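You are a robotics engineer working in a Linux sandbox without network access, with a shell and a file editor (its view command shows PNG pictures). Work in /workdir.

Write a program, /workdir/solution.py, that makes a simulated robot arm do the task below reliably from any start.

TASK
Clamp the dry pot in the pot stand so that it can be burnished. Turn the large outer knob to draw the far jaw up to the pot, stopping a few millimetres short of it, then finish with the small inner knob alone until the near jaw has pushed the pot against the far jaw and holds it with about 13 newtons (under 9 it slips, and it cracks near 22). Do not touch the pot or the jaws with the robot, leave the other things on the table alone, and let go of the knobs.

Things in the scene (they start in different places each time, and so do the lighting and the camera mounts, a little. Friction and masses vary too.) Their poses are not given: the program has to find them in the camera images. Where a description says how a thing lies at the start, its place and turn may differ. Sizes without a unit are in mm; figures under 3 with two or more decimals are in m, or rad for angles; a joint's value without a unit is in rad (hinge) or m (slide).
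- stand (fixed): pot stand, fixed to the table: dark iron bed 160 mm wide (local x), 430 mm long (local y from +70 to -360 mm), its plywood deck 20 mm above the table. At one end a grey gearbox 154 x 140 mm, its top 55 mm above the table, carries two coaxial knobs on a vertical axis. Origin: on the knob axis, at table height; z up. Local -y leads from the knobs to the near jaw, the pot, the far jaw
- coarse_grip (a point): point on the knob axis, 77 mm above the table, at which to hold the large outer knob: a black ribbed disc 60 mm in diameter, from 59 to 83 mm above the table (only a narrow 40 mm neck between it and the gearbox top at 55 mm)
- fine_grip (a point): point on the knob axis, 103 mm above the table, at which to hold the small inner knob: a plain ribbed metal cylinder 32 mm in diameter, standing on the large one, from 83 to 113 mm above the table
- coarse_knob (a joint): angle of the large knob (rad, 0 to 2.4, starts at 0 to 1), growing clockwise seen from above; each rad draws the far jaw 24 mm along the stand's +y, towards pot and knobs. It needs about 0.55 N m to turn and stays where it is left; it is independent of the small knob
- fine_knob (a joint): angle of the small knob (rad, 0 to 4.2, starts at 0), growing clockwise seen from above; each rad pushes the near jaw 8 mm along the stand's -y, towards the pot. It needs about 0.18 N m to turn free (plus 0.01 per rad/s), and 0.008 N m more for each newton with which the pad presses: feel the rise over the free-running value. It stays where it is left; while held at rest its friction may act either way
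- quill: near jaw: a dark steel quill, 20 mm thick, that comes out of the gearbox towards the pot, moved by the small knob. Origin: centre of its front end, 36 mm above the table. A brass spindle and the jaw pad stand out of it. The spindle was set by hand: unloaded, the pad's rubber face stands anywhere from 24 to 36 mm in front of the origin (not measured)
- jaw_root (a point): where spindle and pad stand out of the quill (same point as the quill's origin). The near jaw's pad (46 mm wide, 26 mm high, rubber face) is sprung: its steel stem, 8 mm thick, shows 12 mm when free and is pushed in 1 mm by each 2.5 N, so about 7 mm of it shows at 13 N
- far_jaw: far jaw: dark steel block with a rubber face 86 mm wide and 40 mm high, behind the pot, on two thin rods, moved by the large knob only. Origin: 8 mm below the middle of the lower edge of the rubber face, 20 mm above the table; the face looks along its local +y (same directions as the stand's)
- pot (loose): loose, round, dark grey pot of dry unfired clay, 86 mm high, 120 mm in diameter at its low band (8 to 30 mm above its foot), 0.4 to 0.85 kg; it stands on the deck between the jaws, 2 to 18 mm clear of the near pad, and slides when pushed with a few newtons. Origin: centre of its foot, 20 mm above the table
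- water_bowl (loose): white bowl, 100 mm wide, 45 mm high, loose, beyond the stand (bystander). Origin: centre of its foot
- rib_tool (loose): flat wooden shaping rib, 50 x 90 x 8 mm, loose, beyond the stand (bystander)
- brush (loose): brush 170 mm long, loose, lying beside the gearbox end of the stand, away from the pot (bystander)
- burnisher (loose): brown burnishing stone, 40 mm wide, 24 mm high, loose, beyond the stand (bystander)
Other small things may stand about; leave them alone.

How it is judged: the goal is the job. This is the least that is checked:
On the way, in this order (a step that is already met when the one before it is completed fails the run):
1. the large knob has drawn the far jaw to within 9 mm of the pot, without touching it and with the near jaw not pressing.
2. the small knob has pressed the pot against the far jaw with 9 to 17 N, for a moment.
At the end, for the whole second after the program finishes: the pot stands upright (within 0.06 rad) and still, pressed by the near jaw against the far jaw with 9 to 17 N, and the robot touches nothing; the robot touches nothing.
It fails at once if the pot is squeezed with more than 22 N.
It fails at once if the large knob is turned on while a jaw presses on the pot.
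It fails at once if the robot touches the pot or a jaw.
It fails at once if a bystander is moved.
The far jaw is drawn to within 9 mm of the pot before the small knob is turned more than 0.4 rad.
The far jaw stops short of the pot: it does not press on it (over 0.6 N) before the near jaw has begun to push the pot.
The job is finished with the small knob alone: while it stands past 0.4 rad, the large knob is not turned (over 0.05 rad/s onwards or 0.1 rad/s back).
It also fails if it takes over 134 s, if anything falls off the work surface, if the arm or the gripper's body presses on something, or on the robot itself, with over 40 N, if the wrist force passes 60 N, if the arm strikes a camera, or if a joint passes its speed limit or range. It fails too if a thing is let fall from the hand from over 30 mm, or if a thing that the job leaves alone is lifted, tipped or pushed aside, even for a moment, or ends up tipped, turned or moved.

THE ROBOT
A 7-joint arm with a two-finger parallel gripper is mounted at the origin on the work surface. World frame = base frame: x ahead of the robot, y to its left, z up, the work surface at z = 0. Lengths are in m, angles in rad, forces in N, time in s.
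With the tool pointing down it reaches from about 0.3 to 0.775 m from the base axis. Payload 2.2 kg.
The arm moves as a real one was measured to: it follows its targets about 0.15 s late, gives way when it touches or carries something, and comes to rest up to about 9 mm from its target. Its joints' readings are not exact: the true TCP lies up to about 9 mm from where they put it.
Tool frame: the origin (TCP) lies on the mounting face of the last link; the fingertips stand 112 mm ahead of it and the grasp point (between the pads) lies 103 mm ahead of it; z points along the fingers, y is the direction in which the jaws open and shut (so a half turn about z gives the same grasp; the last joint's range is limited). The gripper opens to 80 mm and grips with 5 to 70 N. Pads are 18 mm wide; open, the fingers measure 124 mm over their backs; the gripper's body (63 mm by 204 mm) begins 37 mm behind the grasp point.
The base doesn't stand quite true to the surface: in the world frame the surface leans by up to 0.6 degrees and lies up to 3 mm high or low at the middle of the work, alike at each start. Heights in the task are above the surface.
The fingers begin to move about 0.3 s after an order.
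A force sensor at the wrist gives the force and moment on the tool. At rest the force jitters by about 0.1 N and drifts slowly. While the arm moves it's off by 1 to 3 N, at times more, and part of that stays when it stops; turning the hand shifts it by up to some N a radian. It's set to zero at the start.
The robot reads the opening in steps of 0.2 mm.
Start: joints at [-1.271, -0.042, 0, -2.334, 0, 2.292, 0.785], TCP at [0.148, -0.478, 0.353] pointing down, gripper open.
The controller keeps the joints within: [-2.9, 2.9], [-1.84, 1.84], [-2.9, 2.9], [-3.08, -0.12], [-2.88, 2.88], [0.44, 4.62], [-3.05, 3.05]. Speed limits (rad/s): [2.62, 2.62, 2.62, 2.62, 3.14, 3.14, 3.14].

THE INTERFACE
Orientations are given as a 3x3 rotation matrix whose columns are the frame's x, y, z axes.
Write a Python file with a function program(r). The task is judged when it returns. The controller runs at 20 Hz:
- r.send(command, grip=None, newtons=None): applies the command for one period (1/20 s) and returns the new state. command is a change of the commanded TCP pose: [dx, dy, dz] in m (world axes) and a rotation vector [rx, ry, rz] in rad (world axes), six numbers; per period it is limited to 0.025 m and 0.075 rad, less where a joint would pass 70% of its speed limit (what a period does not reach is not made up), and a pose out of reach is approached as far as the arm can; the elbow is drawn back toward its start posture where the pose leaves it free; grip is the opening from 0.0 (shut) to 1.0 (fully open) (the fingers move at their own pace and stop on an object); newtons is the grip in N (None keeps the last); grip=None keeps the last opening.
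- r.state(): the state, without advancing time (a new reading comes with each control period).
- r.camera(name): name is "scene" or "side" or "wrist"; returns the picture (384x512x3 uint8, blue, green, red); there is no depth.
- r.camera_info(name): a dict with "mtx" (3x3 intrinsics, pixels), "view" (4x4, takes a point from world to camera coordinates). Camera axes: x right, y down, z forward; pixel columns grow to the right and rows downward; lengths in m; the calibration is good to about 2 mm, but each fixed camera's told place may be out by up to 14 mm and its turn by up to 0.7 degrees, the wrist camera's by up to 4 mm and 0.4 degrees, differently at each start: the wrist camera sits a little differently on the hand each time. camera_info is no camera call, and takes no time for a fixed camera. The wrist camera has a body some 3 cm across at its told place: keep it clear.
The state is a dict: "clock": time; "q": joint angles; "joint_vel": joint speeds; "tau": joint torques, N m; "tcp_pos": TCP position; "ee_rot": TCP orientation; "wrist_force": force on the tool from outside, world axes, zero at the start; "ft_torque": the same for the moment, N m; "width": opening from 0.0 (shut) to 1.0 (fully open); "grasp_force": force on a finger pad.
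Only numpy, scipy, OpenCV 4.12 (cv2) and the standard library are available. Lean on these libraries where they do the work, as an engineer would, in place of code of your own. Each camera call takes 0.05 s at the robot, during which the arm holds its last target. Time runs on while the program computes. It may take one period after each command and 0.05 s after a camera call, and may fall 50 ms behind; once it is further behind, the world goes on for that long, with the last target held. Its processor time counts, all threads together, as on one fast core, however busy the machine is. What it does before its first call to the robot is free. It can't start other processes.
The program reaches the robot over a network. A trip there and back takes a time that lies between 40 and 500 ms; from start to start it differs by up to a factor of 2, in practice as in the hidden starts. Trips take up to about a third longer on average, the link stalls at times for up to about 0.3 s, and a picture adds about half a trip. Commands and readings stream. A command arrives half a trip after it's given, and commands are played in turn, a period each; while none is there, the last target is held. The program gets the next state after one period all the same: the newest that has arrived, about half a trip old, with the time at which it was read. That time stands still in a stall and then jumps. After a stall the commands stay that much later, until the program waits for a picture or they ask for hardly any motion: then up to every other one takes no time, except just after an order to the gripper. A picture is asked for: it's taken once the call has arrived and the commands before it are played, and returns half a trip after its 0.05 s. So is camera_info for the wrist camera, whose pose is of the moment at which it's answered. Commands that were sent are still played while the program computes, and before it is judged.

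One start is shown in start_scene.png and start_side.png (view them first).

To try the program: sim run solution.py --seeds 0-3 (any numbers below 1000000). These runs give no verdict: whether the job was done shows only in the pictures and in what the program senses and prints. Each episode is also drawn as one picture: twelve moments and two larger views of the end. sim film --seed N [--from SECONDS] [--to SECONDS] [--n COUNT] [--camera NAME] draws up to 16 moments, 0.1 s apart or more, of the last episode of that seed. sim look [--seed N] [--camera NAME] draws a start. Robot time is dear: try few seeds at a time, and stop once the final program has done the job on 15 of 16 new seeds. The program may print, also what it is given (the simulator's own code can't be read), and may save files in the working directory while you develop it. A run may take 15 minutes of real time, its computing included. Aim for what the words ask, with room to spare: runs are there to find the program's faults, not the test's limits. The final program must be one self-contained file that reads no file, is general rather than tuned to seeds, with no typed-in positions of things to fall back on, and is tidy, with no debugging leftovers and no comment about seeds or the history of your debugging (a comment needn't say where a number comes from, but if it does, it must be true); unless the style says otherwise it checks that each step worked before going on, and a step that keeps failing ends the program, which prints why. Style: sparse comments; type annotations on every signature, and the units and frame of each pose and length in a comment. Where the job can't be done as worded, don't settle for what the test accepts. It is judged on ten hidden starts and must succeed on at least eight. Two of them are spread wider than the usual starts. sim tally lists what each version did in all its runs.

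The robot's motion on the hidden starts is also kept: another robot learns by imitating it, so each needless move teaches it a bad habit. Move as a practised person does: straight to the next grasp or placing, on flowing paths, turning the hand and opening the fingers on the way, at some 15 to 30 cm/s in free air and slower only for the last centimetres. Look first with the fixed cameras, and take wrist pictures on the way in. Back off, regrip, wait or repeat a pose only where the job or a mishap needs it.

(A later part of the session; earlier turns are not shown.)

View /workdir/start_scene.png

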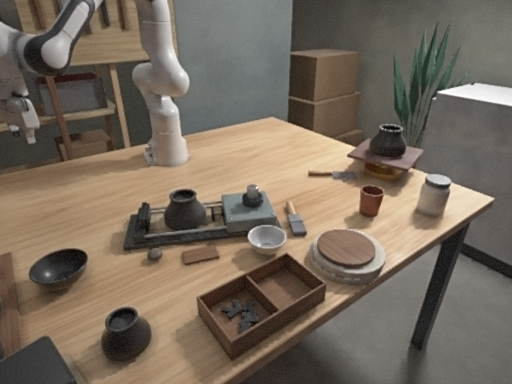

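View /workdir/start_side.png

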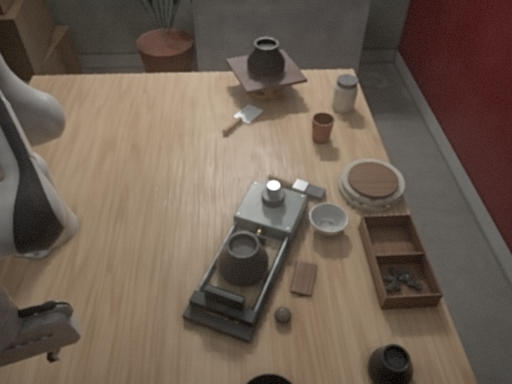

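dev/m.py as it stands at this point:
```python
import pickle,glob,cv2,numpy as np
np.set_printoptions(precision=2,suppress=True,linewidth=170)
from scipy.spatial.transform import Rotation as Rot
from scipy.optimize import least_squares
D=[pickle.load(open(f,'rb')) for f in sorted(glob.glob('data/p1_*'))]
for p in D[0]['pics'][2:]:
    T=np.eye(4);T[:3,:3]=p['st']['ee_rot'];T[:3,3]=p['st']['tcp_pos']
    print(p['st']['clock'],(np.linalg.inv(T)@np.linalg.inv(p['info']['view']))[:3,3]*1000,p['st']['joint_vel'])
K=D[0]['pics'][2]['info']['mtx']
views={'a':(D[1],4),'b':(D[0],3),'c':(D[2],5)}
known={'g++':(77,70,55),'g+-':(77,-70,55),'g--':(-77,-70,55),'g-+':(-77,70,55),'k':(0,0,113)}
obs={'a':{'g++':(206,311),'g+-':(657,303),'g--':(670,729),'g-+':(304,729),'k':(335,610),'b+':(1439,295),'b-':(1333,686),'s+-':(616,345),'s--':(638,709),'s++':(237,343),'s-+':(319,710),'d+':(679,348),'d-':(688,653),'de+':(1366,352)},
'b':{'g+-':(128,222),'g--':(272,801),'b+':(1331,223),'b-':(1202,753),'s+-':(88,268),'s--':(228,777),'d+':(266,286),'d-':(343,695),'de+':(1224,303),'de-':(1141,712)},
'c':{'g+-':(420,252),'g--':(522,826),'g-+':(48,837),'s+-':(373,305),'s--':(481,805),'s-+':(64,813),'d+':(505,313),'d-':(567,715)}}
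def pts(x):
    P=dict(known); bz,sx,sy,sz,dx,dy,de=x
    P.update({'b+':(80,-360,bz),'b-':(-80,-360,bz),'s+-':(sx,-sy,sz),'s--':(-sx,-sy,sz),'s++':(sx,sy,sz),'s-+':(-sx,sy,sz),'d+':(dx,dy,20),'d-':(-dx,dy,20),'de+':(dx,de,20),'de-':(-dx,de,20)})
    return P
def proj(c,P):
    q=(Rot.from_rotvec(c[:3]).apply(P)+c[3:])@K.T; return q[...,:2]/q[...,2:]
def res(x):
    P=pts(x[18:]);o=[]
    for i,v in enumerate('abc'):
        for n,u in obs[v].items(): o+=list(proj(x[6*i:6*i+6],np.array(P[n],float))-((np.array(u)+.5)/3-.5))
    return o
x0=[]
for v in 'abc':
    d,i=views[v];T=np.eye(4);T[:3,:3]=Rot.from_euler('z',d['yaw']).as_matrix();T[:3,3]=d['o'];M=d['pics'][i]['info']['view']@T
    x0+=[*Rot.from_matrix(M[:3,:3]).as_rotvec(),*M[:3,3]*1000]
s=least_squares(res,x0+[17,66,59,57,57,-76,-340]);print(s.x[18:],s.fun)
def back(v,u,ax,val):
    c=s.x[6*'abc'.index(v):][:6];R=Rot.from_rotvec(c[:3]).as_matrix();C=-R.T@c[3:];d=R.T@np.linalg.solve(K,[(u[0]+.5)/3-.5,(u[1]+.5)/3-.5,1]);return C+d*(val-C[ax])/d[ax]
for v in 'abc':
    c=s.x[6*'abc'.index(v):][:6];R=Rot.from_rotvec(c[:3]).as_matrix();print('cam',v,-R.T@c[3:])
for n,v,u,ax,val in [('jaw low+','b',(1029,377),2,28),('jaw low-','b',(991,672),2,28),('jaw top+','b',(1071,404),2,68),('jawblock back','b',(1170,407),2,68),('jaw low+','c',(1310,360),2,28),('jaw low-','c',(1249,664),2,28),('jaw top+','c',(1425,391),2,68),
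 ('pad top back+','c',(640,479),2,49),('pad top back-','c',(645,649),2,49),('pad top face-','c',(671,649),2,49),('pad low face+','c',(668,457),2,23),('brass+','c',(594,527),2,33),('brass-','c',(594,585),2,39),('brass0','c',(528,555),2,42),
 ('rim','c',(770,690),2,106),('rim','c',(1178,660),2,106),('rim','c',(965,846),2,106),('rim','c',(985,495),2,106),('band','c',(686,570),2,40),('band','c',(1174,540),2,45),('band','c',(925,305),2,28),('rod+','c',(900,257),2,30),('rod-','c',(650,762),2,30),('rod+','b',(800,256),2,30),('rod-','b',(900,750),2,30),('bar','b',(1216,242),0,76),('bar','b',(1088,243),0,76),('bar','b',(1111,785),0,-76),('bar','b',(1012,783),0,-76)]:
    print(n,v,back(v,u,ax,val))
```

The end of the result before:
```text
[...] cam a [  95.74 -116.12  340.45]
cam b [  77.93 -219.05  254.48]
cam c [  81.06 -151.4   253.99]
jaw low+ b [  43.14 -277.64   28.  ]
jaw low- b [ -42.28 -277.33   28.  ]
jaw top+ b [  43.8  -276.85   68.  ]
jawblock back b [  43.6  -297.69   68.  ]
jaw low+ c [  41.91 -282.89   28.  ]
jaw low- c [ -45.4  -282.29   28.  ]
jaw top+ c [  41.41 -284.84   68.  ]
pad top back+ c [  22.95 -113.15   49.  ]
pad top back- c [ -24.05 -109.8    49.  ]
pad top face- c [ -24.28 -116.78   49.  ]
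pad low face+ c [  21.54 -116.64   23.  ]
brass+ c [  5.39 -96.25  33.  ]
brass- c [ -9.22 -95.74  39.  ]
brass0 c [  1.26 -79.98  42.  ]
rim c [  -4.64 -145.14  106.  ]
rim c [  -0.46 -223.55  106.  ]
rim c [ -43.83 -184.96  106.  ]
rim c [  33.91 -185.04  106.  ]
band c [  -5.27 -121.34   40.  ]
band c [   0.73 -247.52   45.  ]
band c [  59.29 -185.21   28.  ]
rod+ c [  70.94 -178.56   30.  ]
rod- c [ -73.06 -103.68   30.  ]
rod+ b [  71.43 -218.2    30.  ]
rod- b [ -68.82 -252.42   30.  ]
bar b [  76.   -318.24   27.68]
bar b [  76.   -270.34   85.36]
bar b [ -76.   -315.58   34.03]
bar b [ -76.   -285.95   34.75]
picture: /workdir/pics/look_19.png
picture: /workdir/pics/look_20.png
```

```bash
cd /workdir; python3 - <<'E'
s=open('dev/m.py').read()
s=s.replace("P=dict(known); bz,sx,sy,sz,dx,dy,de=x","P=dict(known); bz,sx,sy,sz,dx,dy,de,gy=x")
s=s.replace("    return P\n","    for k in P:\n        if k[0] in 'gs': P[k]=np.array(P[k])+[0,gy,0]\n    return P\n")
s=s.replace("-76,-340]","-76,-340,-10]")
open('dev/m.py','w').write(s)
E
python3 dev/m.py | tail -n +8
```

```text
[  13.14   66.51   59.63   57.6    60.48  -89.2  -335.15  -13.76] [-0.73 -1.21 -2.58  1.91 -0.38  0.94 -1.05  0.34  2.02 -0.91  0.24 -0.86 -0.98  0.64  0.3  -0.32  0.37  0.73  0.83 -0.06  0.16 -0.12  0.19  0.22  0.66 -0.61  0.61 -0.37
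  0.49 -1.53  1.81  1.35 -0.39 -1.21 -1.25  1.6  -0.25  0.37 -0.19  0.56 -0.69  0.06  0.96 -1.03  0.18 -0.36 -0.76  0.91 -0.68 -0.18  0.78  0.9   0.28  0.05  1.01  0.05
 -0.62 -0.06 -0.13 -0.11 -0.19  0.04 -0.56 -0.71]
cam a [  99.83 -122.23  336.93]
cam b [  79.44 -227.47  250.81]
cam c [  80.55 -164.57  252.22]
jaw low+ b [  42.24 -286.63   28.  ]
jaw low- b [ -42.69 -286.59   28.  ]
jaw top+ b [  43.49 -285.45   68.  ]
jawblock back b [  43.27 -306.02   68.  ]
jaw low+ c [  41.89 -293.8    28.  ]
jaw low- c [ -44.53 -293.29   28.  ]
jaw top+ c [  41.49 -295.59   68.  ]
pad top back+ c [  22.83 -125.8    49.  ]
pad top back- c [ -23.82 -122.52   49.  ]
pad top face- c [ -24.02 -129.45   49.  ]
pad low face+ c [  21.38 -129.13   23.  ]
brass+ c [   5.32 -108.94   33.  ]
brass- c [  -9.17 -108.48   39.  ]
brass0 c [  1.21 -92.82  42.  ]
rim c [  -4.17 -157.84  106.  ]
rim c [   0.21 -235.16  106.  ]
rim c [ -42.74 -197.18  106.  ]
rim c [  34.02 -197.2   106.  ]
band c [  -5.18 -133.91   40.  ]
band c [   1.1  -258.89   45.  ]
band c [  58.96 -197.16   28.  ]
rod+ c [  70.51 -190.56   30.  ]
rod- c [ -72.58 -116.37   30.  ]
rod+ b [  70.23 -227.93   30.  ]
rod- b [ -69.1  -261.88   30.  ]
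bar b [  76.   -298.95   89.99]
bar b [  76.   -271.43  108.93]
bar b [ -76.   -324.44   34.73]
bar b [ -76.   -295.06   35.25]
```

```bash
cd /workdir; cat > dev/cal.py <<'E'
import pickle,glob,cv2,numpy as np,sys
np.set_printoptions(precision=2,suppress=True,linewidth=170)
from scipy.spatial.transform import Rotation as Rot
from scipy.optimize import least_squares
from scipy.ndimage import map_coordinates
D=[pickle.load(open(f,'rb')) for f in sorted(glob.glob('data/p1_*'))]
K=D[0]['pics'][2]['info']['mtx']
G=dict(k1=0,gx=76.5,g0=55,g1=-85,bz=14,bx=80,dx=60,d0=-89,d1=-335,rim=38.5,band=60,kr=16,cr=30,f=1,be=-360)
FIX=['bx','f','be']
def proj(c,P,g):
    q=Rot.from_rotvec(c[:3]).apply(P)+c[3:6]; u=q[:,:2]/q[:,2:]; u=u*(1+g['k1']*(u**2).sum(1,keepdims=True))
    return u*K[0,0]*g['f']+K[:2,2]
def cam(c): return -Rot.from_rotvec(c[:3]).inv().apply(c[3:6])
def line(a,b,n): 
    a=np.array(a,float);b=np.array(b,float);return a+np.linspace(0,1,n)[:,None]*(b-a),np.tile((b-a)/np.linalg.norm(b-a),(n,1))
def arc(x,y,z,r,a0,a1,n):
    a=np.linspace(a0,a1,n);return np.c_[x+r*np.cos(a),y+r*np.sin(a),z+0*a],np.c_[-np.sin(a),np.cos(a),0*a]
def model(g,s,C):
    px,py,jy=s; gx=g['gx'];E={}
    E['g-x']=line((-gx,g['g0']-6,54.5),(-gx,g['g1']+6,54.5),25)
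    if C[1]<50: E['g+y']=line((70,g['g0'],54.5),(-70,g['g0'],54.5),25)
    if C[1]>-80: E['g-y']=line((58,g['g1'],54.5),(-58,g['g1'],54.5),25)
    if C[0]<66: E['g+x']=line((gx,g['g0']-6,54.5),(gx,g['g1']+6,54.5),25)
    E['b+x']=line((g['bx'],-100,g['bz']),(g['bx'],-355,g['bz']),40)
    E['b-y']=line((75,g['be'],g['bz']),(-75,g['be'],g['bz']),25)
    E['b-x']=line((-g['bx'],-340,g['bz']),(-g['bx'],-355,g['bz']),4)
    E['d-x']=line((-g['dx'],-95,20),(-g['dx'],-280,20),30)
    E['d+x']=line((g['dx'],-95,20),(g['dx'],-280,20),30)
    if C[1]<-110: E['d+y']=line((55,g['d0'],20),(22,g['d0'],20),8); E['d+y2']=line((-55,g['d0'],20),(-28,g['d0'],20),6)
    E['knob']=arc(0,0,112.5,g['kr'],0,6.2,24)
    a=np.arctan2(C[1],C[0]); E['coarse']=arc(0,0,59,g['cr'],a-1.1,a+1.1,14)
    E['jaw']=line((40,jy,28),(-40,jy,28),20)
    E['rim']=arc(px,py,105,g['rim'],0,6.2,40)
    v=C[:2]-[px,py];a=np.arctan2(v[1],v[0]);b=np.arccos(min(1,60/np.linalg.norm(v)))
    E['band0']=arc(px,py,28,g['band'],a-b,a+b,12); E['band1']=arc(px,py,50,g['band'],a+b,a-b+2*np.pi,36)
    return E
def hull(c,P,g): return cv2.convexHull(proj(c,P,g).astype('f4'))
def box(x,y0,y1,z0,z1): return np.array([[a,b,z] for a in (-x,x) for b in (y0,y1) for z in (z0,z1)],float)
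def visible(c,g,s,E):
    px,py,jy=s; rim=np.vstack([arc(px,py,106,41,0,6.2,24)[0],arc(px,py,90,38,0,6.2,24)[0]])
    pot=hull(c,np.vstack([rim,arc(px,py,50,63,0,6.2,24)[0],arc(px,py,28,63,0,6.2,24)[0]]),g);rimh=hull(c,rim,g)
    jaw=hull(c,box(48,jy+2,jy-24,28,70),g); bar=hull(c,box(80,jy-4,jy-40,20,38),g)
    kn=hull(c,np.vstack([arc(0,0,113,19,0,6.2,24)[0],arc(0,0,83,33,0,6.2,24)[0]]),g); gb=hull(c,box(79,57,-87,20,55),g)
    V={}
    for n,(P,T) in E.items():
        u=proj(c,P,g); ok=(u[:,0]>6)&(u[:,0]<505)&(u[:,1]>6)&(u[:,1]<378)&~((u[:,1]>282)&((u[:,0]<155)|(u[:,0]>320)))
        occ={'g':[kn],'b':[pot,jaw,bar,gb],'d':[pot,jaw,bar,gb],'j':[pot]}.get(n[0],[])
        if n[:4]=='band': occ=[rimh]
        for h in occ: ok&=np.array([cv2.pointPolygonTest(h,tuple(map(float,p)),False)<0 for p in u])
        if n=='rim':
            h=hull(c,np.vstack([arc(px,py,50,62,0,6.2,24)[0],arc(px,py,28,62,0,6.2,24)[0]]),g); ok&=np.array([cv2.pointPolygonTest(h,tuple(map(float,p)),False)<0 for p in u])
        V[n]=ok
    return V
def search(im,u,n,W):
    t=np.arange(-W-1,W+1.01,.25); tan=n[:,::-1]*[1,-1]; pr=0
    for o in (-1.5,-.5,.5,1.5):
        q=u[:,None]+o*tan[:,None]+t[None,:,None]*n[:,None]
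        pr=pr+np.stack([map_coordinates(im[...,k],[q[...,1],q[...,0]],order=1,mode='nearest') for k in range(3)],-1)/4
    gr=np.linalg.norm(pr[:,8:]-pr[:,:-8],axis=-1);t=t[4:-4]
    i=(gr*np.exp(-.5*(t/W)**2)).argmax(1); w=np.clip(gr-0.6*gr[np.arange(len(u)),i][:,None],0,None)*(abs(t[None]-t[i][:,None])<1.6)+1e-9
    return (w*t).sum(1)/w.sum(1),gr[np.arange(len(u)),i]
def measure(im,c,g,s,W):
    C=cam(c);E=model(g,s,C);V=visible(c,g,s,E);M={}
    for k,(P,T) in E.items():
        if V[k].sum()<2: continue
        u=proj(c,P,g);t=proj(c,P+T,g)-u;t/=np.linalg.norm(t,axis=1,keepdims=True);n=t[:,::-1]*[1,-1]
        d,st=search(im,u,n,W);ok=V[k]&(st>20);M[k]=(ok,(u+d[:,None]*n)[ok],n[ok])
    return C,M
def resid(c,g,s,CM,split=False):
    C,M=CM;E=model(g,s,C)
    R={k:((proj(c,E[k][0][ok],g)-u)*n).sum(1) for k,(ok,u,n) in M.items() if ok.any()}
    return R if split else np.concatenate(list(R.values()))
def grey(im):
    f=im.astype('f4')+2;return np.clip((0.2-(f[...,2]-f[...,0])/(f[...,2]+f[...,0]))/0.1,0,1)
if __name__=='__main__':
  S=[np.array(s,float) for s in [(0,-188,-286.5),(0,-195,-296),(-3,-197,-293.5)]]
  ref=[(3,(79.4,-228.5,251)),(4,(99.8,-123,337)),(5,(80.5,-165.5,252))]
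  views=[]
  for k,d in enumerate(D):
    def pose(i,dy,off):
        T=np.eye(4);T[:3,:3]=Rot.from_euler('z',d['yaw']+dy).as_matrix();T[:3,3]=d['o']+off;M=d['pics'][i]['info']['view']@T
        return np.r_[Rot.from_matrix(M[:3,:3]).as_rotvec(),M[:3,3]*1000]
    ims={i:d['pics'][i]['im'].astype('f4') for i in range(2,9)}
    best=None
    for dy in np.arange(-.08,.081,.01):
        i,C=ref[k];Cw=np.linalg.inv(d['pics'][i]['info']['view'])[:3,3];off=Cw-Rot.from_euler('z',d['yaw']+dy).apply(np.array(C)/1000)-d['o']
        r=resid(pose(i,dy,off),G,S[k],measure(ims[i],pose(i,dy,off),G,S[k],4));sc=(abs(r)<2).sum()
        if best is None or sc>best[0]: best=(sc,dy,off)
    print(best)
    for i in range(2,9):
        c=pose(i,*best[1:])
        for W in (8,5,3):
            CM=measure(ims[i],c,G,S[k],W); c0=c.copy(); c=least_squares(lambda x:np.r_[resid(x,G,S[k],CM),(x-c0)[:3]*100],c,loss='cauchy',f_scale=W/4,x_scale=[.003]*3+[1]*3).x
        views.append([k,ims[i],c])
  names=[n for n in G if n not in FIX]
  for W in (3,2.5,2):
    CMs=[measure(im,c,G,S[k],W) for k,im,c in views]
    def un(x): return dict(G,**dict(zip(names,x))),x[len(names):][:9].reshape(3,3),x[len(names)+9:].reshape(-1,6)
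    def f(x):
        g,s,cs=un(x);return np.concatenate([resid(cs[j],g,s[v[0]],CMs[j]) for j,v in enumerate(views)])
    x=np.r_[[G[n] for n in names],np.ravel(S),np.ravel([v[2] for v in views])]
    o=least_squares(f,x,loss='cauchy',f_scale=.5,x_scale='jac',max_nfev=12);G,S,cs=un(o.x)
    for v,c in zip(views,cs): v[2]=c
    print({k:round(float(v),3) for k,v in G.items()},S,np.median(abs(o.fun)))
  out=[]
  for (k,im,c),CM in zip(views,CMs):
    print(k,cam(c),{n:round(float(np.median(v)),1) for n,v in resid(c,G,S[k],CM,True).items()})
    o=cv2.resize(im.astype('u1'),None,fx=2,fy=2);E=model(G,S[k],CM[0])
    for n,(ok,u,_) in CM[1].items():
        for p in proj(c,E[n][0],G)[ok] : cv2.circle(o,tuple(np.round(p*2+.5).astype(int)),1,(0,0,255),-1)
    out.append(o)
  cv2.imwrite('pics/a.png',np.vstack([np.hstack([out[1],out[9]]),np.hstack([out[17],out[19]])]))
  pickle.dump((G,S,views),open('data/cal.pkl','wb'))
E
time python3 dev/cal.py
```

View /workdir/pics/a.png

```text
(np.int64(100), np.float64(-0.02000000000000003), array([ 0.01, -0.03,  0.  ]))
(np.int64(154), np.float64(0.009999999999999953), array([-0.01, -0.04,  0.  ]))
(np.int64(113), np.float64(0.05999999999999993), array([-0.02,  0.03,  0.  ]))
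{'k1': 0.003, 'gx': 76.088, 'g0': 53.911, 'g1': -84.021, 'bz': 13.021, 'bx': 80.0, 'dx': 59.878, 'd0': -89.796, 'd1': -335.0, 'rim': 38.308, 'band': 59.796, 'kr': 15.638, 'cr': 29.14, 'f': 1.0, 'be': -360.0} [[   0.35 -189.46 -284.92]
 [   0.07 -193.41 -292.64]
 [  -1.67 -194.75 -291.47]] 0.3376855499552226
{'k1': 0.002, 'gx': 75.924, 'g0': 53.69, 'g1': -83.827, 'bz': 13.095, 'bx': 80.0, 'dx': 59.812, 'd0': -89.679, 'd1': 35383.106, 'rim': 38.052, 'band': 59.626, 'kr': 15.491, 'cr': 28.779, 'f': 1.0, 'be': -360.0} [[   0.92 -190.96 -284.61]
 [   0.14 -192.99 -291.89]
 [  -1.43 -194.16 -289.22]] 0.279068289386121
{'k1': 0.001, 'gx': 75.903, 'g0': 53.654, 'g1': -83.83, 'bz': 13.105, 'bx': 80.0, 'dx': 59.801, 'd0': -89.776, 'd1': 35409.635, 'rim': 37.903, 'band': 59.581, 'kr': 15.445, 'cr': 28.651, 'f': 1.0, 'be': -360.0} [[   1.61 -191.93 -284.68]
 [   0.19 -193.   -291.88]
 [  -1.38 -194.16 -289.11]] 0.2628006553594361
0 [  77.69 -244.59  334.28] {'g-x': -0.0, 'b+x': -0.0, 'b-y': -0.1, 'b-x': -0.3, 'd-x': 0.2, 'd+x': -0.2, 'd+y': -0.3, 'd+y2': 0.1, 'coarse': -0.2, 'jaw': 0.1, 'rim': -0.2, 'band0': -0.5, 'band1': 0.0}
0 [  79.74 -225.05  249.08] {'g-x': -0.0, 'b+x': -0.0, 'b-y': -0.1, 'b-x': -0.3, 'd-x': -0.0, 'd+x': 0.1, 'd+y': 0.0, 'd+y2': -0.1, 'jaw': -0.1, 'rim': -0.1, 'band0': -0.6, 'band1': -0.1}
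0 [  79.51 -125.54  332.34] {'g-x': 0.1, 'g+y': -0.1, 'b+x': -0.0, 'b-y': 0.0, 'b-x': -0.1, 'd-x': 0.2, 'd+x': -0.2, 'd+y': 0.1, 'd+y2': -0.2, 'knob': -0.3, 'coarse': 0.9, 'jaw': -0.0, 'rim': 0.4, 'band0': -0.0, 'band1': -0.5}
0 [ 75.93 -85.23 247.73] {'g-x': -0.0, 'g+y': -0.0, 'b+x': 0.2, 'd-x': 0.2, 'd+x': -0.2, 'knob': -0.2, 'coarse': 0.2, 'rim': -0.1, 'band0': -0.2, 'band1': -1.0}
0 [ 71.9   23.72 269.35] {'g-x': 0.0, 'g+y': 0.0, 'g-y': -0.1, 'b+x': 0.2, 'd-x': -0.0, 'd+x': 0.1, 'knob': 0.9, 'coarse': -0.1, 'band0': -0.2, 'band1': -0.4}
0 [ 42.36 -35.1  222.82] {'g-x': 0.2, 'g+y': -0.9, 'g-y': 0.0, 'g+x': -0.2, 'd-x': -0.1, 'knob': -0.2, 'coarse': 0.0, 'band0': 3.1}
0 [ 13.56 -51.17 223.82] {'g-x': 0.0, 'g+y': -0.0, 'g-y': 0.0, 'g+x': 0.1, 'd-x': -0.0, 'knob': -0.2, 'coarse': -0.1}
1 [  98.57 -239.16  335.59] {'g-x': -0.1, 'b+x': 0.0, 'b-y': 0.2, 'b-x': 0.1, 'd-x': 0.1, 'd+x': -0.1, 'd+y': -0.0, 'd+y2': 0.0, 'coarse': -0.2, 'jaw': -0.6, 'rim': -0.1, 'band0': 0.0, 'band1': -0.1}
1 [ 100.54 -219.56  249.52] {'b+x': -0.3, 'b-y': -0.0, 'b-x': 0.7, 'd-x': 0.1, 'd+x': 0.5, 'd+y': -0.2, 'd+y2': 0.1, 'coarse': -0.1, 'jaw': 0.3, 'rim': 0.1, 'band0': -0.1, 'band1': 0.1}
1 [ 102.19 -120.36  332.46] {'g-x': 0.0, 'g+y': 0.0, 'b+x': -0.1, 'b-y': -0.1, 'd-x': -0.3, 'd+x': 0.1, 'd+y': 0.1, 'd+y2': -0.3, 'knob': -0.0, 'coarse': 0.6, 'rim': -0.1, 'band0': -0.1, 'band1': -0.9}
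1 [100.18 -80.88 247.36] {'g-x': -0.5, 'g+y': 0.1, 'b+x': 0.1, 'd-x': 0.3, 'd+x': -0.1, 'knob': 0.1, 'coarse': 0.3, 'rim': -0.2, 'band0': 0.1, 'band1': 0.1}
1 [101.71  28.32 266.6 ] {'g-x': -0.2, 'g+y': 0.3, 'g-y': 0.6, 'b+x': -0.4, 'd-x': 0.2, 'd+x': 0.0, 'knob': -0.0, 'coarse': -0.1, 'band0': -0.6, 'band1': 0.1}
1 [ 68.02 -30.31 222.48] {'g-x': -0.0, 'g+y': 0.1, 'g-y': 0.2, 'd-x': 0.2, 'knob': -0.0, 'coarse': 1.4, 'band0': -0.6}
1 [ 38.   -46.53 222.16] {'g-x': 0.0, 'g+y': -0.1, 'g-y': -0.1, 'g+x': -0.0, 'd-x': 0.7, 'knob': 0.2, 'coarse': 0.5}
2 [  78.84 -321.09  333.54] {'g-x': -0.4, 'b+x': 0.4, 'b-y': 0.0, 'b-x': -0.9, 'd-x': -0.3, 'd+x': -1.1, 'd+y': 0.0, 'd+y2': -0.2, 'jaw': -1.8, 'rim': 0.0, 'band0': -0.1, 'band1': 0.5}
2 [  80.73 -302.9   246.97] {'b+x': 0.1, 'b-y': 0.0, 'b-x': 0.3, 'd-x': -0.4, 'd+x': -1.4, 'd+y': 0.0, 'jaw': 1.8, 'rim': 0.2, 'band0': 0.3, 'band1': 0.3}
2 [  84.45 -203.53  330.59] {'g-x': -0.1, 'g+y': -0.1, 'b+x': 0.7, 'b-y': -0.1, 'b-x': -1.6, 'd-x': -0.2, 'd+x': -0.9, 'd+y': 0.0, 'd+y2': 0.1, 'knob': -0.2, 'coarse': -0.2, 'jaw': 0.1, 'rim': 0.2, 'band0': 0.6, 'band1': -0.1}
2 [  85.01 -163.26  245.51] {'g-x': -0.2, 'g+y': -0.3, 'b+x': 0.3, 'd-x': -0.0, 'd+x': -0.0, 'd+y': -0.1, 'd+y2': -0.0, 'coarse': -0.3, 'jaw': 0.1, 'rim': 0.1, 'band0': 0.7, 'band1': 0.1}
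2 [ 90.77 -50.77 265.37] {'g-x': -0.1, 'g+y': -0.0, 'g-y': -0.3, 'b+x': 0.2, 'd-x': -0.0, 'd+x': -0.3, 'knob': 0.1, 'coarse': 0.1, 'rim': 0.0, 'band0': 0.4, 'band1': 0.6}
2 [  48.84 -108.98  218.67] {'g-x': 0.0, 'g+y': -0.0, 'g+x': -0.2, 'b+x': 1.5, 'd-x': -0.1, 'd+x': 0.3, 'knob': 0.1, 'coarse': -0.2, 'band0': 0.1, 'band1': 0.9}
2 [  19.04 -123.44  220.32] {'g-x': -0.0, 'g+y': -0.1, 'g+x': -0.0, 'b+x': 1.2, 'd-x': -0.2, 'd+x': 0.0, 'd+y': 0.0, 'd+y2': 0.1, 'knob': 0.3, 'coarse': -0.0, 'band0': -0.1, 'band1': 0.4}

real	0m39.824s
user	0m53.260s
sys	0m0.150s
```

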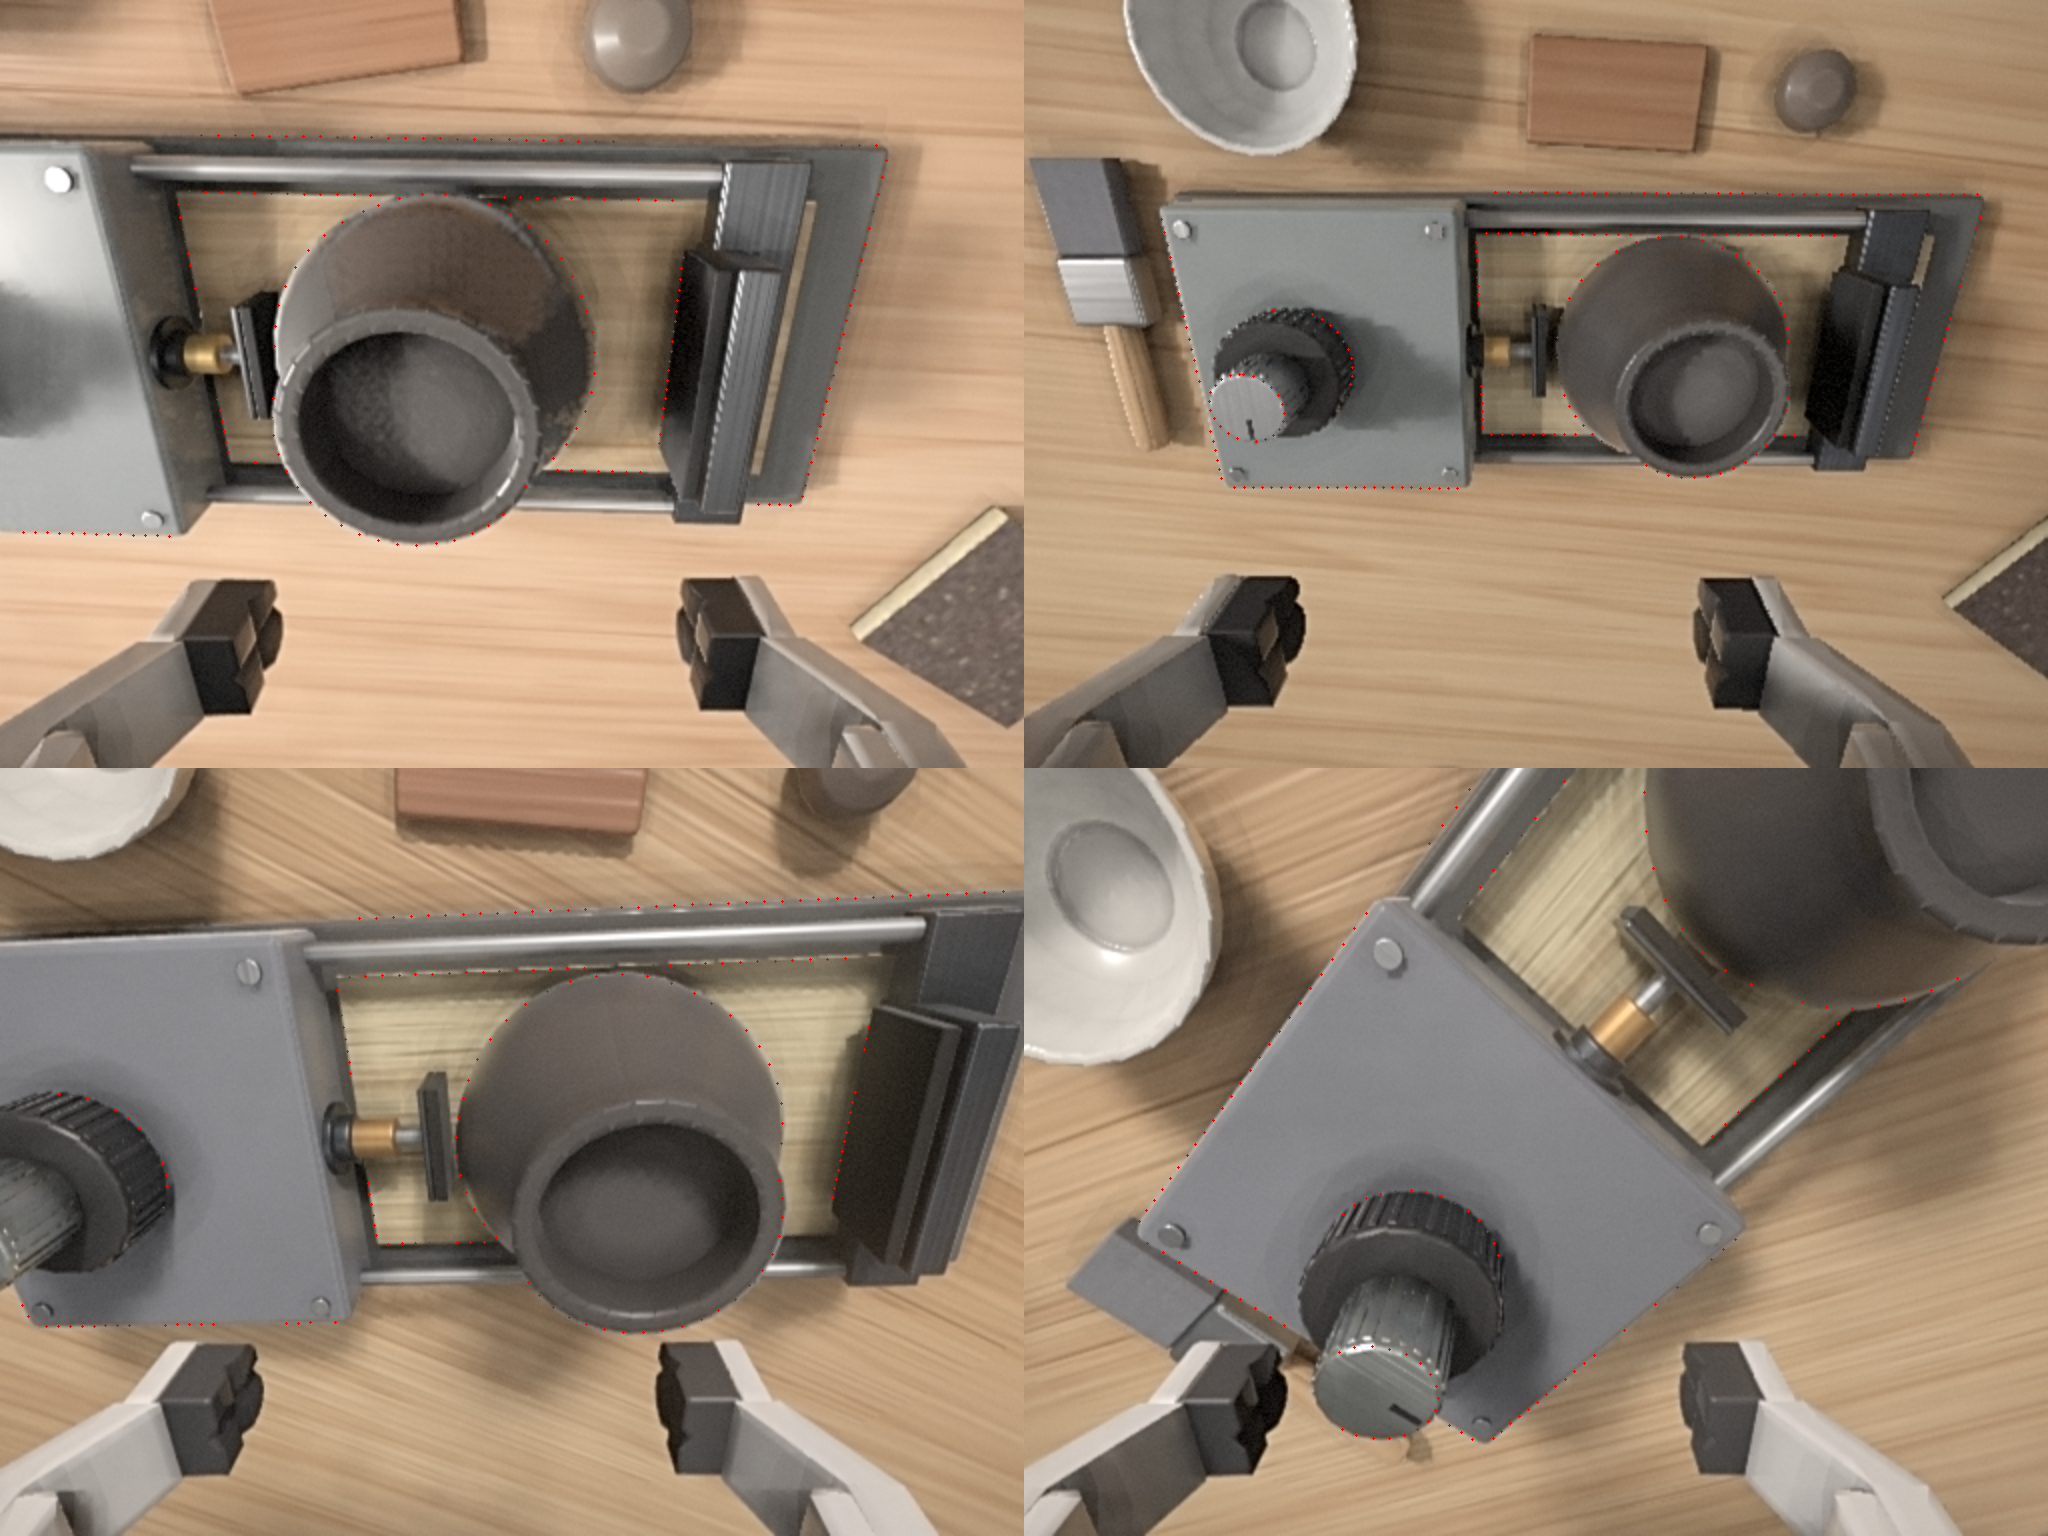

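```bash
cd /workdir; cat > dev/f.py <<'E'
import pickle,glob,cv2,numpy as np
np.set_printoptions(precision=2,suppress=True,linewidth=170)
from scipy.ndimage import map_coordinates as mc
D=[pickle.load(open(f,'rb')) for f in sorted(glob.glob('data/p0_*'))]
ims=[d['wrist'] for d in D]+[cv2.imread(f'pics/look_{i}.png') for i in range(5,21)]
cv2.imwrite('pics/a.png',np.vstack([np.hstack([im[240:] for im in ims[i:i+3]]) for i in range(0,24,3)]))
d=D[0];K=d['wrist_i']['mtx'];T=np.eye(4);T[:3,:3]=d['s']['ee_rot'];T[:3,3]=d['s']['tcp_pos'];M=d['wrist_i']['view']@T
print(np.round(np.linalg.inv(M),5).tolist())
def pr(p): q=K@(M[:3,:3]@np.array(p)/1000+M[:3,3]);return q[:2]/q[2]
for p in [(9,-45,112),(9,45,112),(-9,-45,94),(-9,45,94),(-9,-45,112),(9,45,94),(0,-40,103),(0,40,103)]: print(p,pr(p))
F=[]
for im in ims:
    g=im[...,2].astype('f4');n,l,st,c=cv2.connectedComponentsWithStats(cv2.morphologyEx((g<65).astype('u1'),cv2.MORPH_OPEN,np.ones((3,3))))
    f=[]
    for x,sg in ((115,1),(362,-1)):
        w=l[300:345,x-15:x+15];k=np.bincount(w[w>0]).argmax();m=l[275:365,x-40:x+40]==k;ys,xs=np.nonzero(m)
        f+=[ys.min()+275,(xs.max() if sg>0 else xs.min())+x-40,ys[xs==(xs.max() if sg>0 else xs.min())].mean()+275,ys.max()+275]
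    F.append(f)
F=np.array(F);print(F,F.mean(0),np.median(F,0))
E
python3 dev/f.py
```

View /workdir/pics/a.png

```text
[[1e-05, -0.92698, -0.37512, 0.08259], [1.0, 0.0002, -0.00046, 0.01016], [0.0005, -0.37512, 0.92698, 0.02033], [0.0, 0.0, 0.0, 1.0]]
(9, -45, 112) [114.8  277.61]
(9, 45, 112) [344.66 277.69]
(-9, -45, 94) [101.16 351.61]
(-9, 45, 94) [353.26 351.72]
(-9, -45, 112) [122.76 312.92]
(9, 45, 94) [360.15 312.98]
(0, -40, 103) [121.65 312.91]
(0, 40, 103) [335.4  312.99]
[[288.   131.   310.   364.   288.   328.   310.   352.  ]
 [290.   140.   313.5  358.   289.   339.   312.5  353.  ]
 [288.   140.   311.5  353.   289.   335.   309.   353.  ]
 [285.   136.   308.5  355.   285.   336.   306.5  350.  ]
 [277.   140.   300.5  341.   277.   338.   278.5  338.  ]
 [288.   137.   312.5  354.   288.   340.   311.5  353.  ]
 [284.   134.   309.   352.   284.   333.   305.5  349.  ]
 [275.   140.   298.   342.   275.   336.   298.   337.  ]
 [289.   136.   312.   351.   290.   338.   291.5  354.  ]
 [289.   137.   312.   357.   288.   336.   309.   353.  ]
 [275.   138.   297.5  335.   275.   332.   297.5  336.  ]
 [286.   141.   309.5  354.   286.   338.   308.5  350.  ]
 [289.   133.   311.83 354.   289.   335.   326.5  353.  ]
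 [282.   145.   306.5  351.   282.   343.   303.5  346.  ]
 [284.   136.   308.5  353.   284.   342.   286.   349.  ]
 [282.   141.   306.   345.   281.   337.   304.5  343.  ]
 [286.   138.   308.5  349.   287.   337.   288.5  349.  ]
 [280.   145.   304.   348.   283.   344.   305.5  347.  ]
 [291.   136.   314.5  356.   291.   335.   314.   356.  ]
 [287.   138.   311.   354.   286.   342.   288.   350.  ]
 [284.   142.   306.5  348.   283.   340.   302.5  347.  ]
 [275.   136.   298.   343.   276.   335.   297.   340.  ]
 [283.   139.   305.5  347.   283.   333.   303.5  345.  ]
 [275.   140.   298.   338.   275.   332.   294.5  335.  ]] [283.83 138.29 307.22 350.08 283.92 336.83 302.17 347.42] [284.5 138.  308.5 351.5 284.5 336.5 304.  349. ]
```

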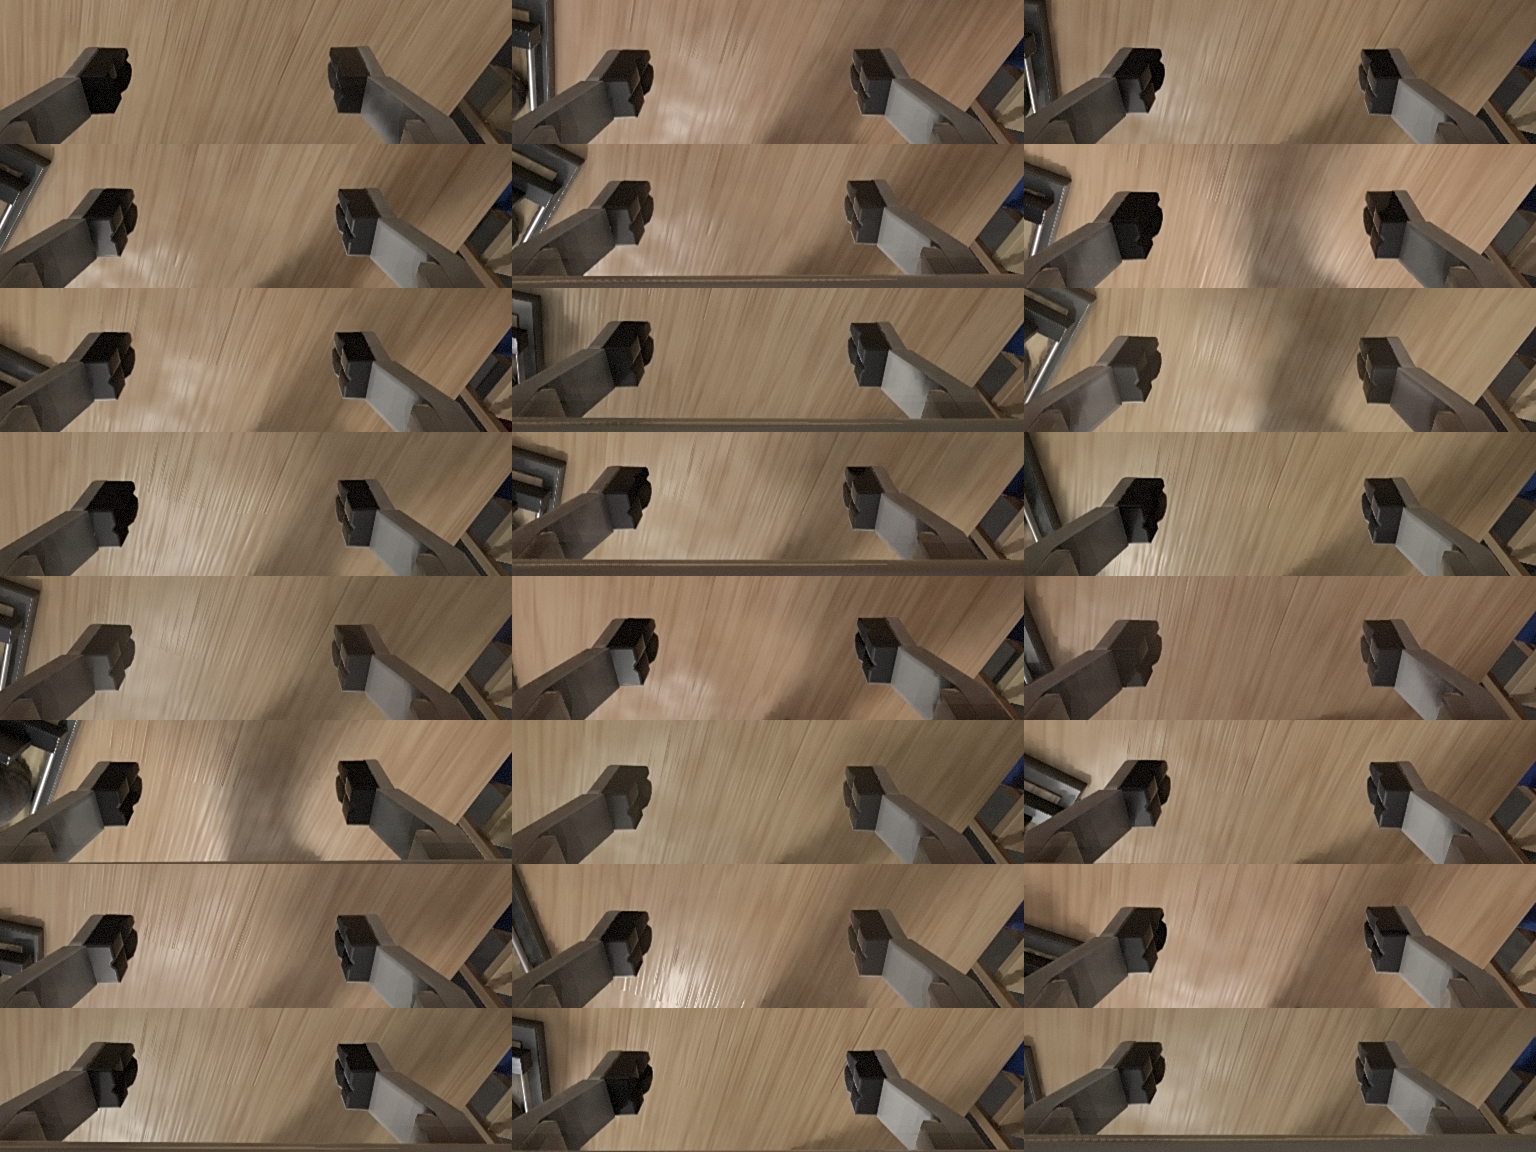

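```bash
cd /workdir; cat > dev/kin.py <<'E'
import pickle,glob,cv2,numpy as np
from scipy.spatial.transform import Rotation as Rot
np.set_printoptions(precision=1,suppress=True,linewidth=190)
DH=[(0,.333,0),(0,0,-1),(0,.316,1),(.0825,0,1),(-.0825,.384,-1),(0,0,1),(.088,.107,1)]
def fk(q):
    R=np.eye(3);p=np.zeros(3);Z=[];O=[]
    for (a,d,al),t in zip(DH,q):
        p=p+R[:,0]*a;R=R@Rot.from_euler('XZ',[al*np.pi/2,t]).as_matrix();p=p+R[:,2]*d;Z.append(R[:,2]);O.append(p)
    Z=np.array(Z);return p,R@Rot.from_euler('z',-np.pi/4).as_matrix(),np.vstack([np.cross(Z,p-np.array(O)).T,Z.T])
def ik(p,R,q):
    q=q.copy();k=[0,1,3,4,5,6]
    for _ in range(8):
        a,b,J=fk(q);q[k]+=np.linalg.solve(J[:,k],np.r_[p-a,Rot.from_matrix(R@b.T).as_rotvec()])
    return q
if __name__=='__main__':
  for f in sorted(glob.glob('data/p1_*')):
    d=pickle.load(open(f,'rb'));L=d['log']
    p,R,_=fk(L[50]['q']);print((p-L[50]['tcp_pos'])*1e3,Rot.from_matrix(R@L[50]['ee_rot'].T).as_rotvec()*1e3)
    prev=L[0]['q']
    for pic in d['pics'][2:]:
        s=pic['st'];l=[l for l in L if l['clock']<s['clock']-.01][-1]
        qc=ik(l['cp'],l['cR'],s['q']);print('dq',(s['q']-prev)*1e3,'err',(qc-s['q'])*1e3,'q3',round(s['q'][2],3),(l['cp']-s['tcp_pos'])*1e3);prev=s['q']
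E
python3 dev/kin.py
cat > dev/he.py <<'E'
import pickle,glob,numpy as np
from scipy.spatial.transform import Rotation as Rot
from scipy.optimize import least_squares
np.set_printoptions(precision=1,suppress=True,linewidth=190)
G,S,views=pickle.load(open('data/cal.pkl','rb'))
D=[pickle.load(open(f,'rb')) for f in sorted(glob.glob('data/p1_*'))]
def H(c): T=np.eye(4);T[:3,:3]=Rot.from_rotvec(c[:3]).as_matrix();T[:3,3]=c[3:];return T
for k,d in enumerate(D):
    for j in range(7):
        c=views[7*k+j][2].copy();c[3:]/=1000;W=np.linalg.inv(d['pics'][2+j]['info']['view'])@H(c)
        print(k,W[:3,3]*1e3,Rot.from_matrix(W[:3,:3]).as_euler('xyz')*1e3)
E
python3 dev/he.py
```

```text
[-0. -0.  0.] [-0.  0.  0.]
dq [ 642.2  -58.9  261.8  -47.1   42.4   -0.  -430.2] err [ -0.9  11.7   0.   14.6 -11.8 -11.1 -11. ] q3 0.262 [ 3.  -1.8 -0.1]
dq [ 87.2 157.9 -50.5 -64.9 -36.9 192.2  37.4] err [  1.1 -12.7   0.   -9.3 -20.9  15.2  23.5] q3 0.211 [-0.9  0.9  3.7]
dq [ 189.2 -247.5   17.   -33.7   37.  -185.2  169.7] err [ 1.4 -2.7  0.  -0.1 15.5 -7.5  5.6] q3 0.228 [-0.8  1.1  0.5]
dq [ 99.5 160.1  -9.1 -75.4  -5.7 208.5 101.9] err [  2.1 -11.1   0.   -7.7 -21.1  15.6  24.2] q3 0.219 [-0.6  0.9  3.3]
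dq [205.5 -36.   40.4  14.2  -0.  -19.7 244.3] err [  2.2 -11.6   0.    2.9  -4.7 -24.6  13.1] q3 0.26 [-1.4  0.7  4. ]
dq [ 95.8 108.  -99.8 -13.1 -30.1  84.4 821.1] err [  2.    3.7   0.   -6.  -20.6  33.3  25.5] q3 0.16 [ 0.6  1.5 -0.9]
dq [ 54.4  -0.  -54.    0.    0.    0.  399. ] err [  2.3   3.4   0.   -6.  -15.9  33.3  23.1] q3 0.106 [ 0.6  1.5 -0.8]
[-0. -0. -0.] [-0.  0.  0.]
dq [ 716.5   20.3  282.3   39.2   19.6   -0.  -370.6] err [ -0.4  11.1   0.   19.  -15.6 -25.5  -9.2] q3 0.282 [ 2.8 -1.4  0.6]
dq [ 94.  148.5 -60.1 -57.  -41.1 163.3  36.6] err [  1.2 -11.1   0.   -9.  -19.5  18.9  23.1] q3 0.222 [-0.4  0.8  3.6]
dq [ 184.  -223.3   11.5  -27.3   34.4 -165.1  163.6] err [ 1.7 -4.   0.  -0.7 18.  -7.5  3.4] q3 0.234 [-1.1  1.3  0.9]
dq [104.8 151.4 -21.9 -69.2  -7.8 194.4  97.1] err [  2.1 -11.7   0.   -8.4 -20.1  15.2  22.7] q3 0.212 [-0.9  1.   3.6]
dq [199.7 -29.3  28.6  17.6  -0.  -17.  226.6] err [  2.7 -10.3   0.    4.3 -10.5 -25.5  17.4] q3 0.241 [-1.2  1.   4.3]
dq [ 124.4   96.3 -126.1   -9.9  -11.5   70.8  806.9] err [  2.2   4.2   0.   -6.4 -20.1  34.5  25.6] q3 0.114 [ 0.5  1.6 -1.4]
dq [ 55.6   0.  -55.    0.   -0.    0.1 396.6] err [ 2.8  3.5  0.  -6.5 -7.2 34.6 19.7] q3 0.059 [ 0.5  1.7 -1.1]
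[-0. -0. -0.] [-0.  0.  0.]
dq [ 962.6  134.2  316.3  176.   -27.7  -27.8 -428.7] err [  1.3  11.2   0.   20.7 -13.  -28.1  -9.8] q3 0.316 [ 3.1 -0.   0.7]
dq [105.6 131.6 -78.  -60.  -30.8 153.5  26.2] err [  1.9 -12.2   0.  -10.  -17.7  15.5  21.4] q3 0.238 [-1.2  1.   3.8]
dq [ 181.7 -241.7   -4.5  -69.9   45.7 -143.   138.6] err [ 1.8 -2.8  0.  -0.2 19.2 -5.9  3.1] q3 0.234 [-1.   1.2  0.8]
dq [104.3 131.9 -28.7 -82.   -2.2 188.7  87.3] err [  2.4 -12.    0.   -9.  -18.7  15.9  21.7] q3 0.205 [-1.2  0.9  3.8]
dq [195.9 -56.7  23.8 -17.1  -0.  -13.5 218.3] err [  4.2 -16.6   0.   -7.3   0.9 -15.1   9.9] q3 0.229 [-4.1 -0.   3.8]
dq [ 128.4   87.6 -128.9  -22.    -0.    80.4  796.5] err [  2.9   3.4   0.   -5.7 -12.   32.7  22.5] q3 0.1 [ 0.1  2.  -0.9]
dq [ 54.8   0.  -54.2   0.    0.    0.1 396.1] err [ 3.5  2.7  0.  -5.8  2.7 32.7 15.9] q3 0.046 [ 0.1  2.1 -0.6]
0 [448.1  59.2   5. ] [-4.8 -2.  43.1]
0 [449.4  59.6   4.3] [-5.  -3.2 43.3]
0 [451.4  60.1   6. ] [-3.3 -9.7 43.2]
0 [453.4  61.1   6.3] [  0.3 -10.6  43.5]
0 [455.4  62.9   6.9] [ 2.5 -1.2 43.2]
0 [453.6  64.5   5.6] [  3.4 -14.5  40.3]
0 [453.8  66.5   5.9] [  6.7 -18.1  39.9]
1 [452.3  82.7   2.3] [-11.1  -0.9 113. ]
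1 [453.4  84.2   2.3] [-10.4  -4.2 114.5]
1 [455.2  84.2   4.7] [ -9.6  -7.1 113.1]
1 [456.7  85.9   5.4] [ -8.2 -10.5 116.3]
1 [459.1  87.5   7.9] [ -7.1 -17.5 114.1]
1 [456.3  89.    5.6] [ -8.1 -14.8 116.4]
1 [457.4  90.9   7. ] [ -9.1 -18.6 116.2]
2 [406.3 267.8   3.2] [-10.9  -2.9 512.9]
2 [406.3 269.5   3.3] [-12.9  -4.5 516.9]
2 [409.2 271.5   5.6] [-10.5  -8.  511.5]
2 [409.9 273.5   6.4] [ -7.  -15.2 514.3]
2 [413.4 275.7   9.3] [  1.3 -19.2 508.2]
2 [414.1 276.7   8.8] [ -7.1 -17.4 511.1]
2 [414.1 277.2   8.2] [ -9.2 -18.6 511.1]
```

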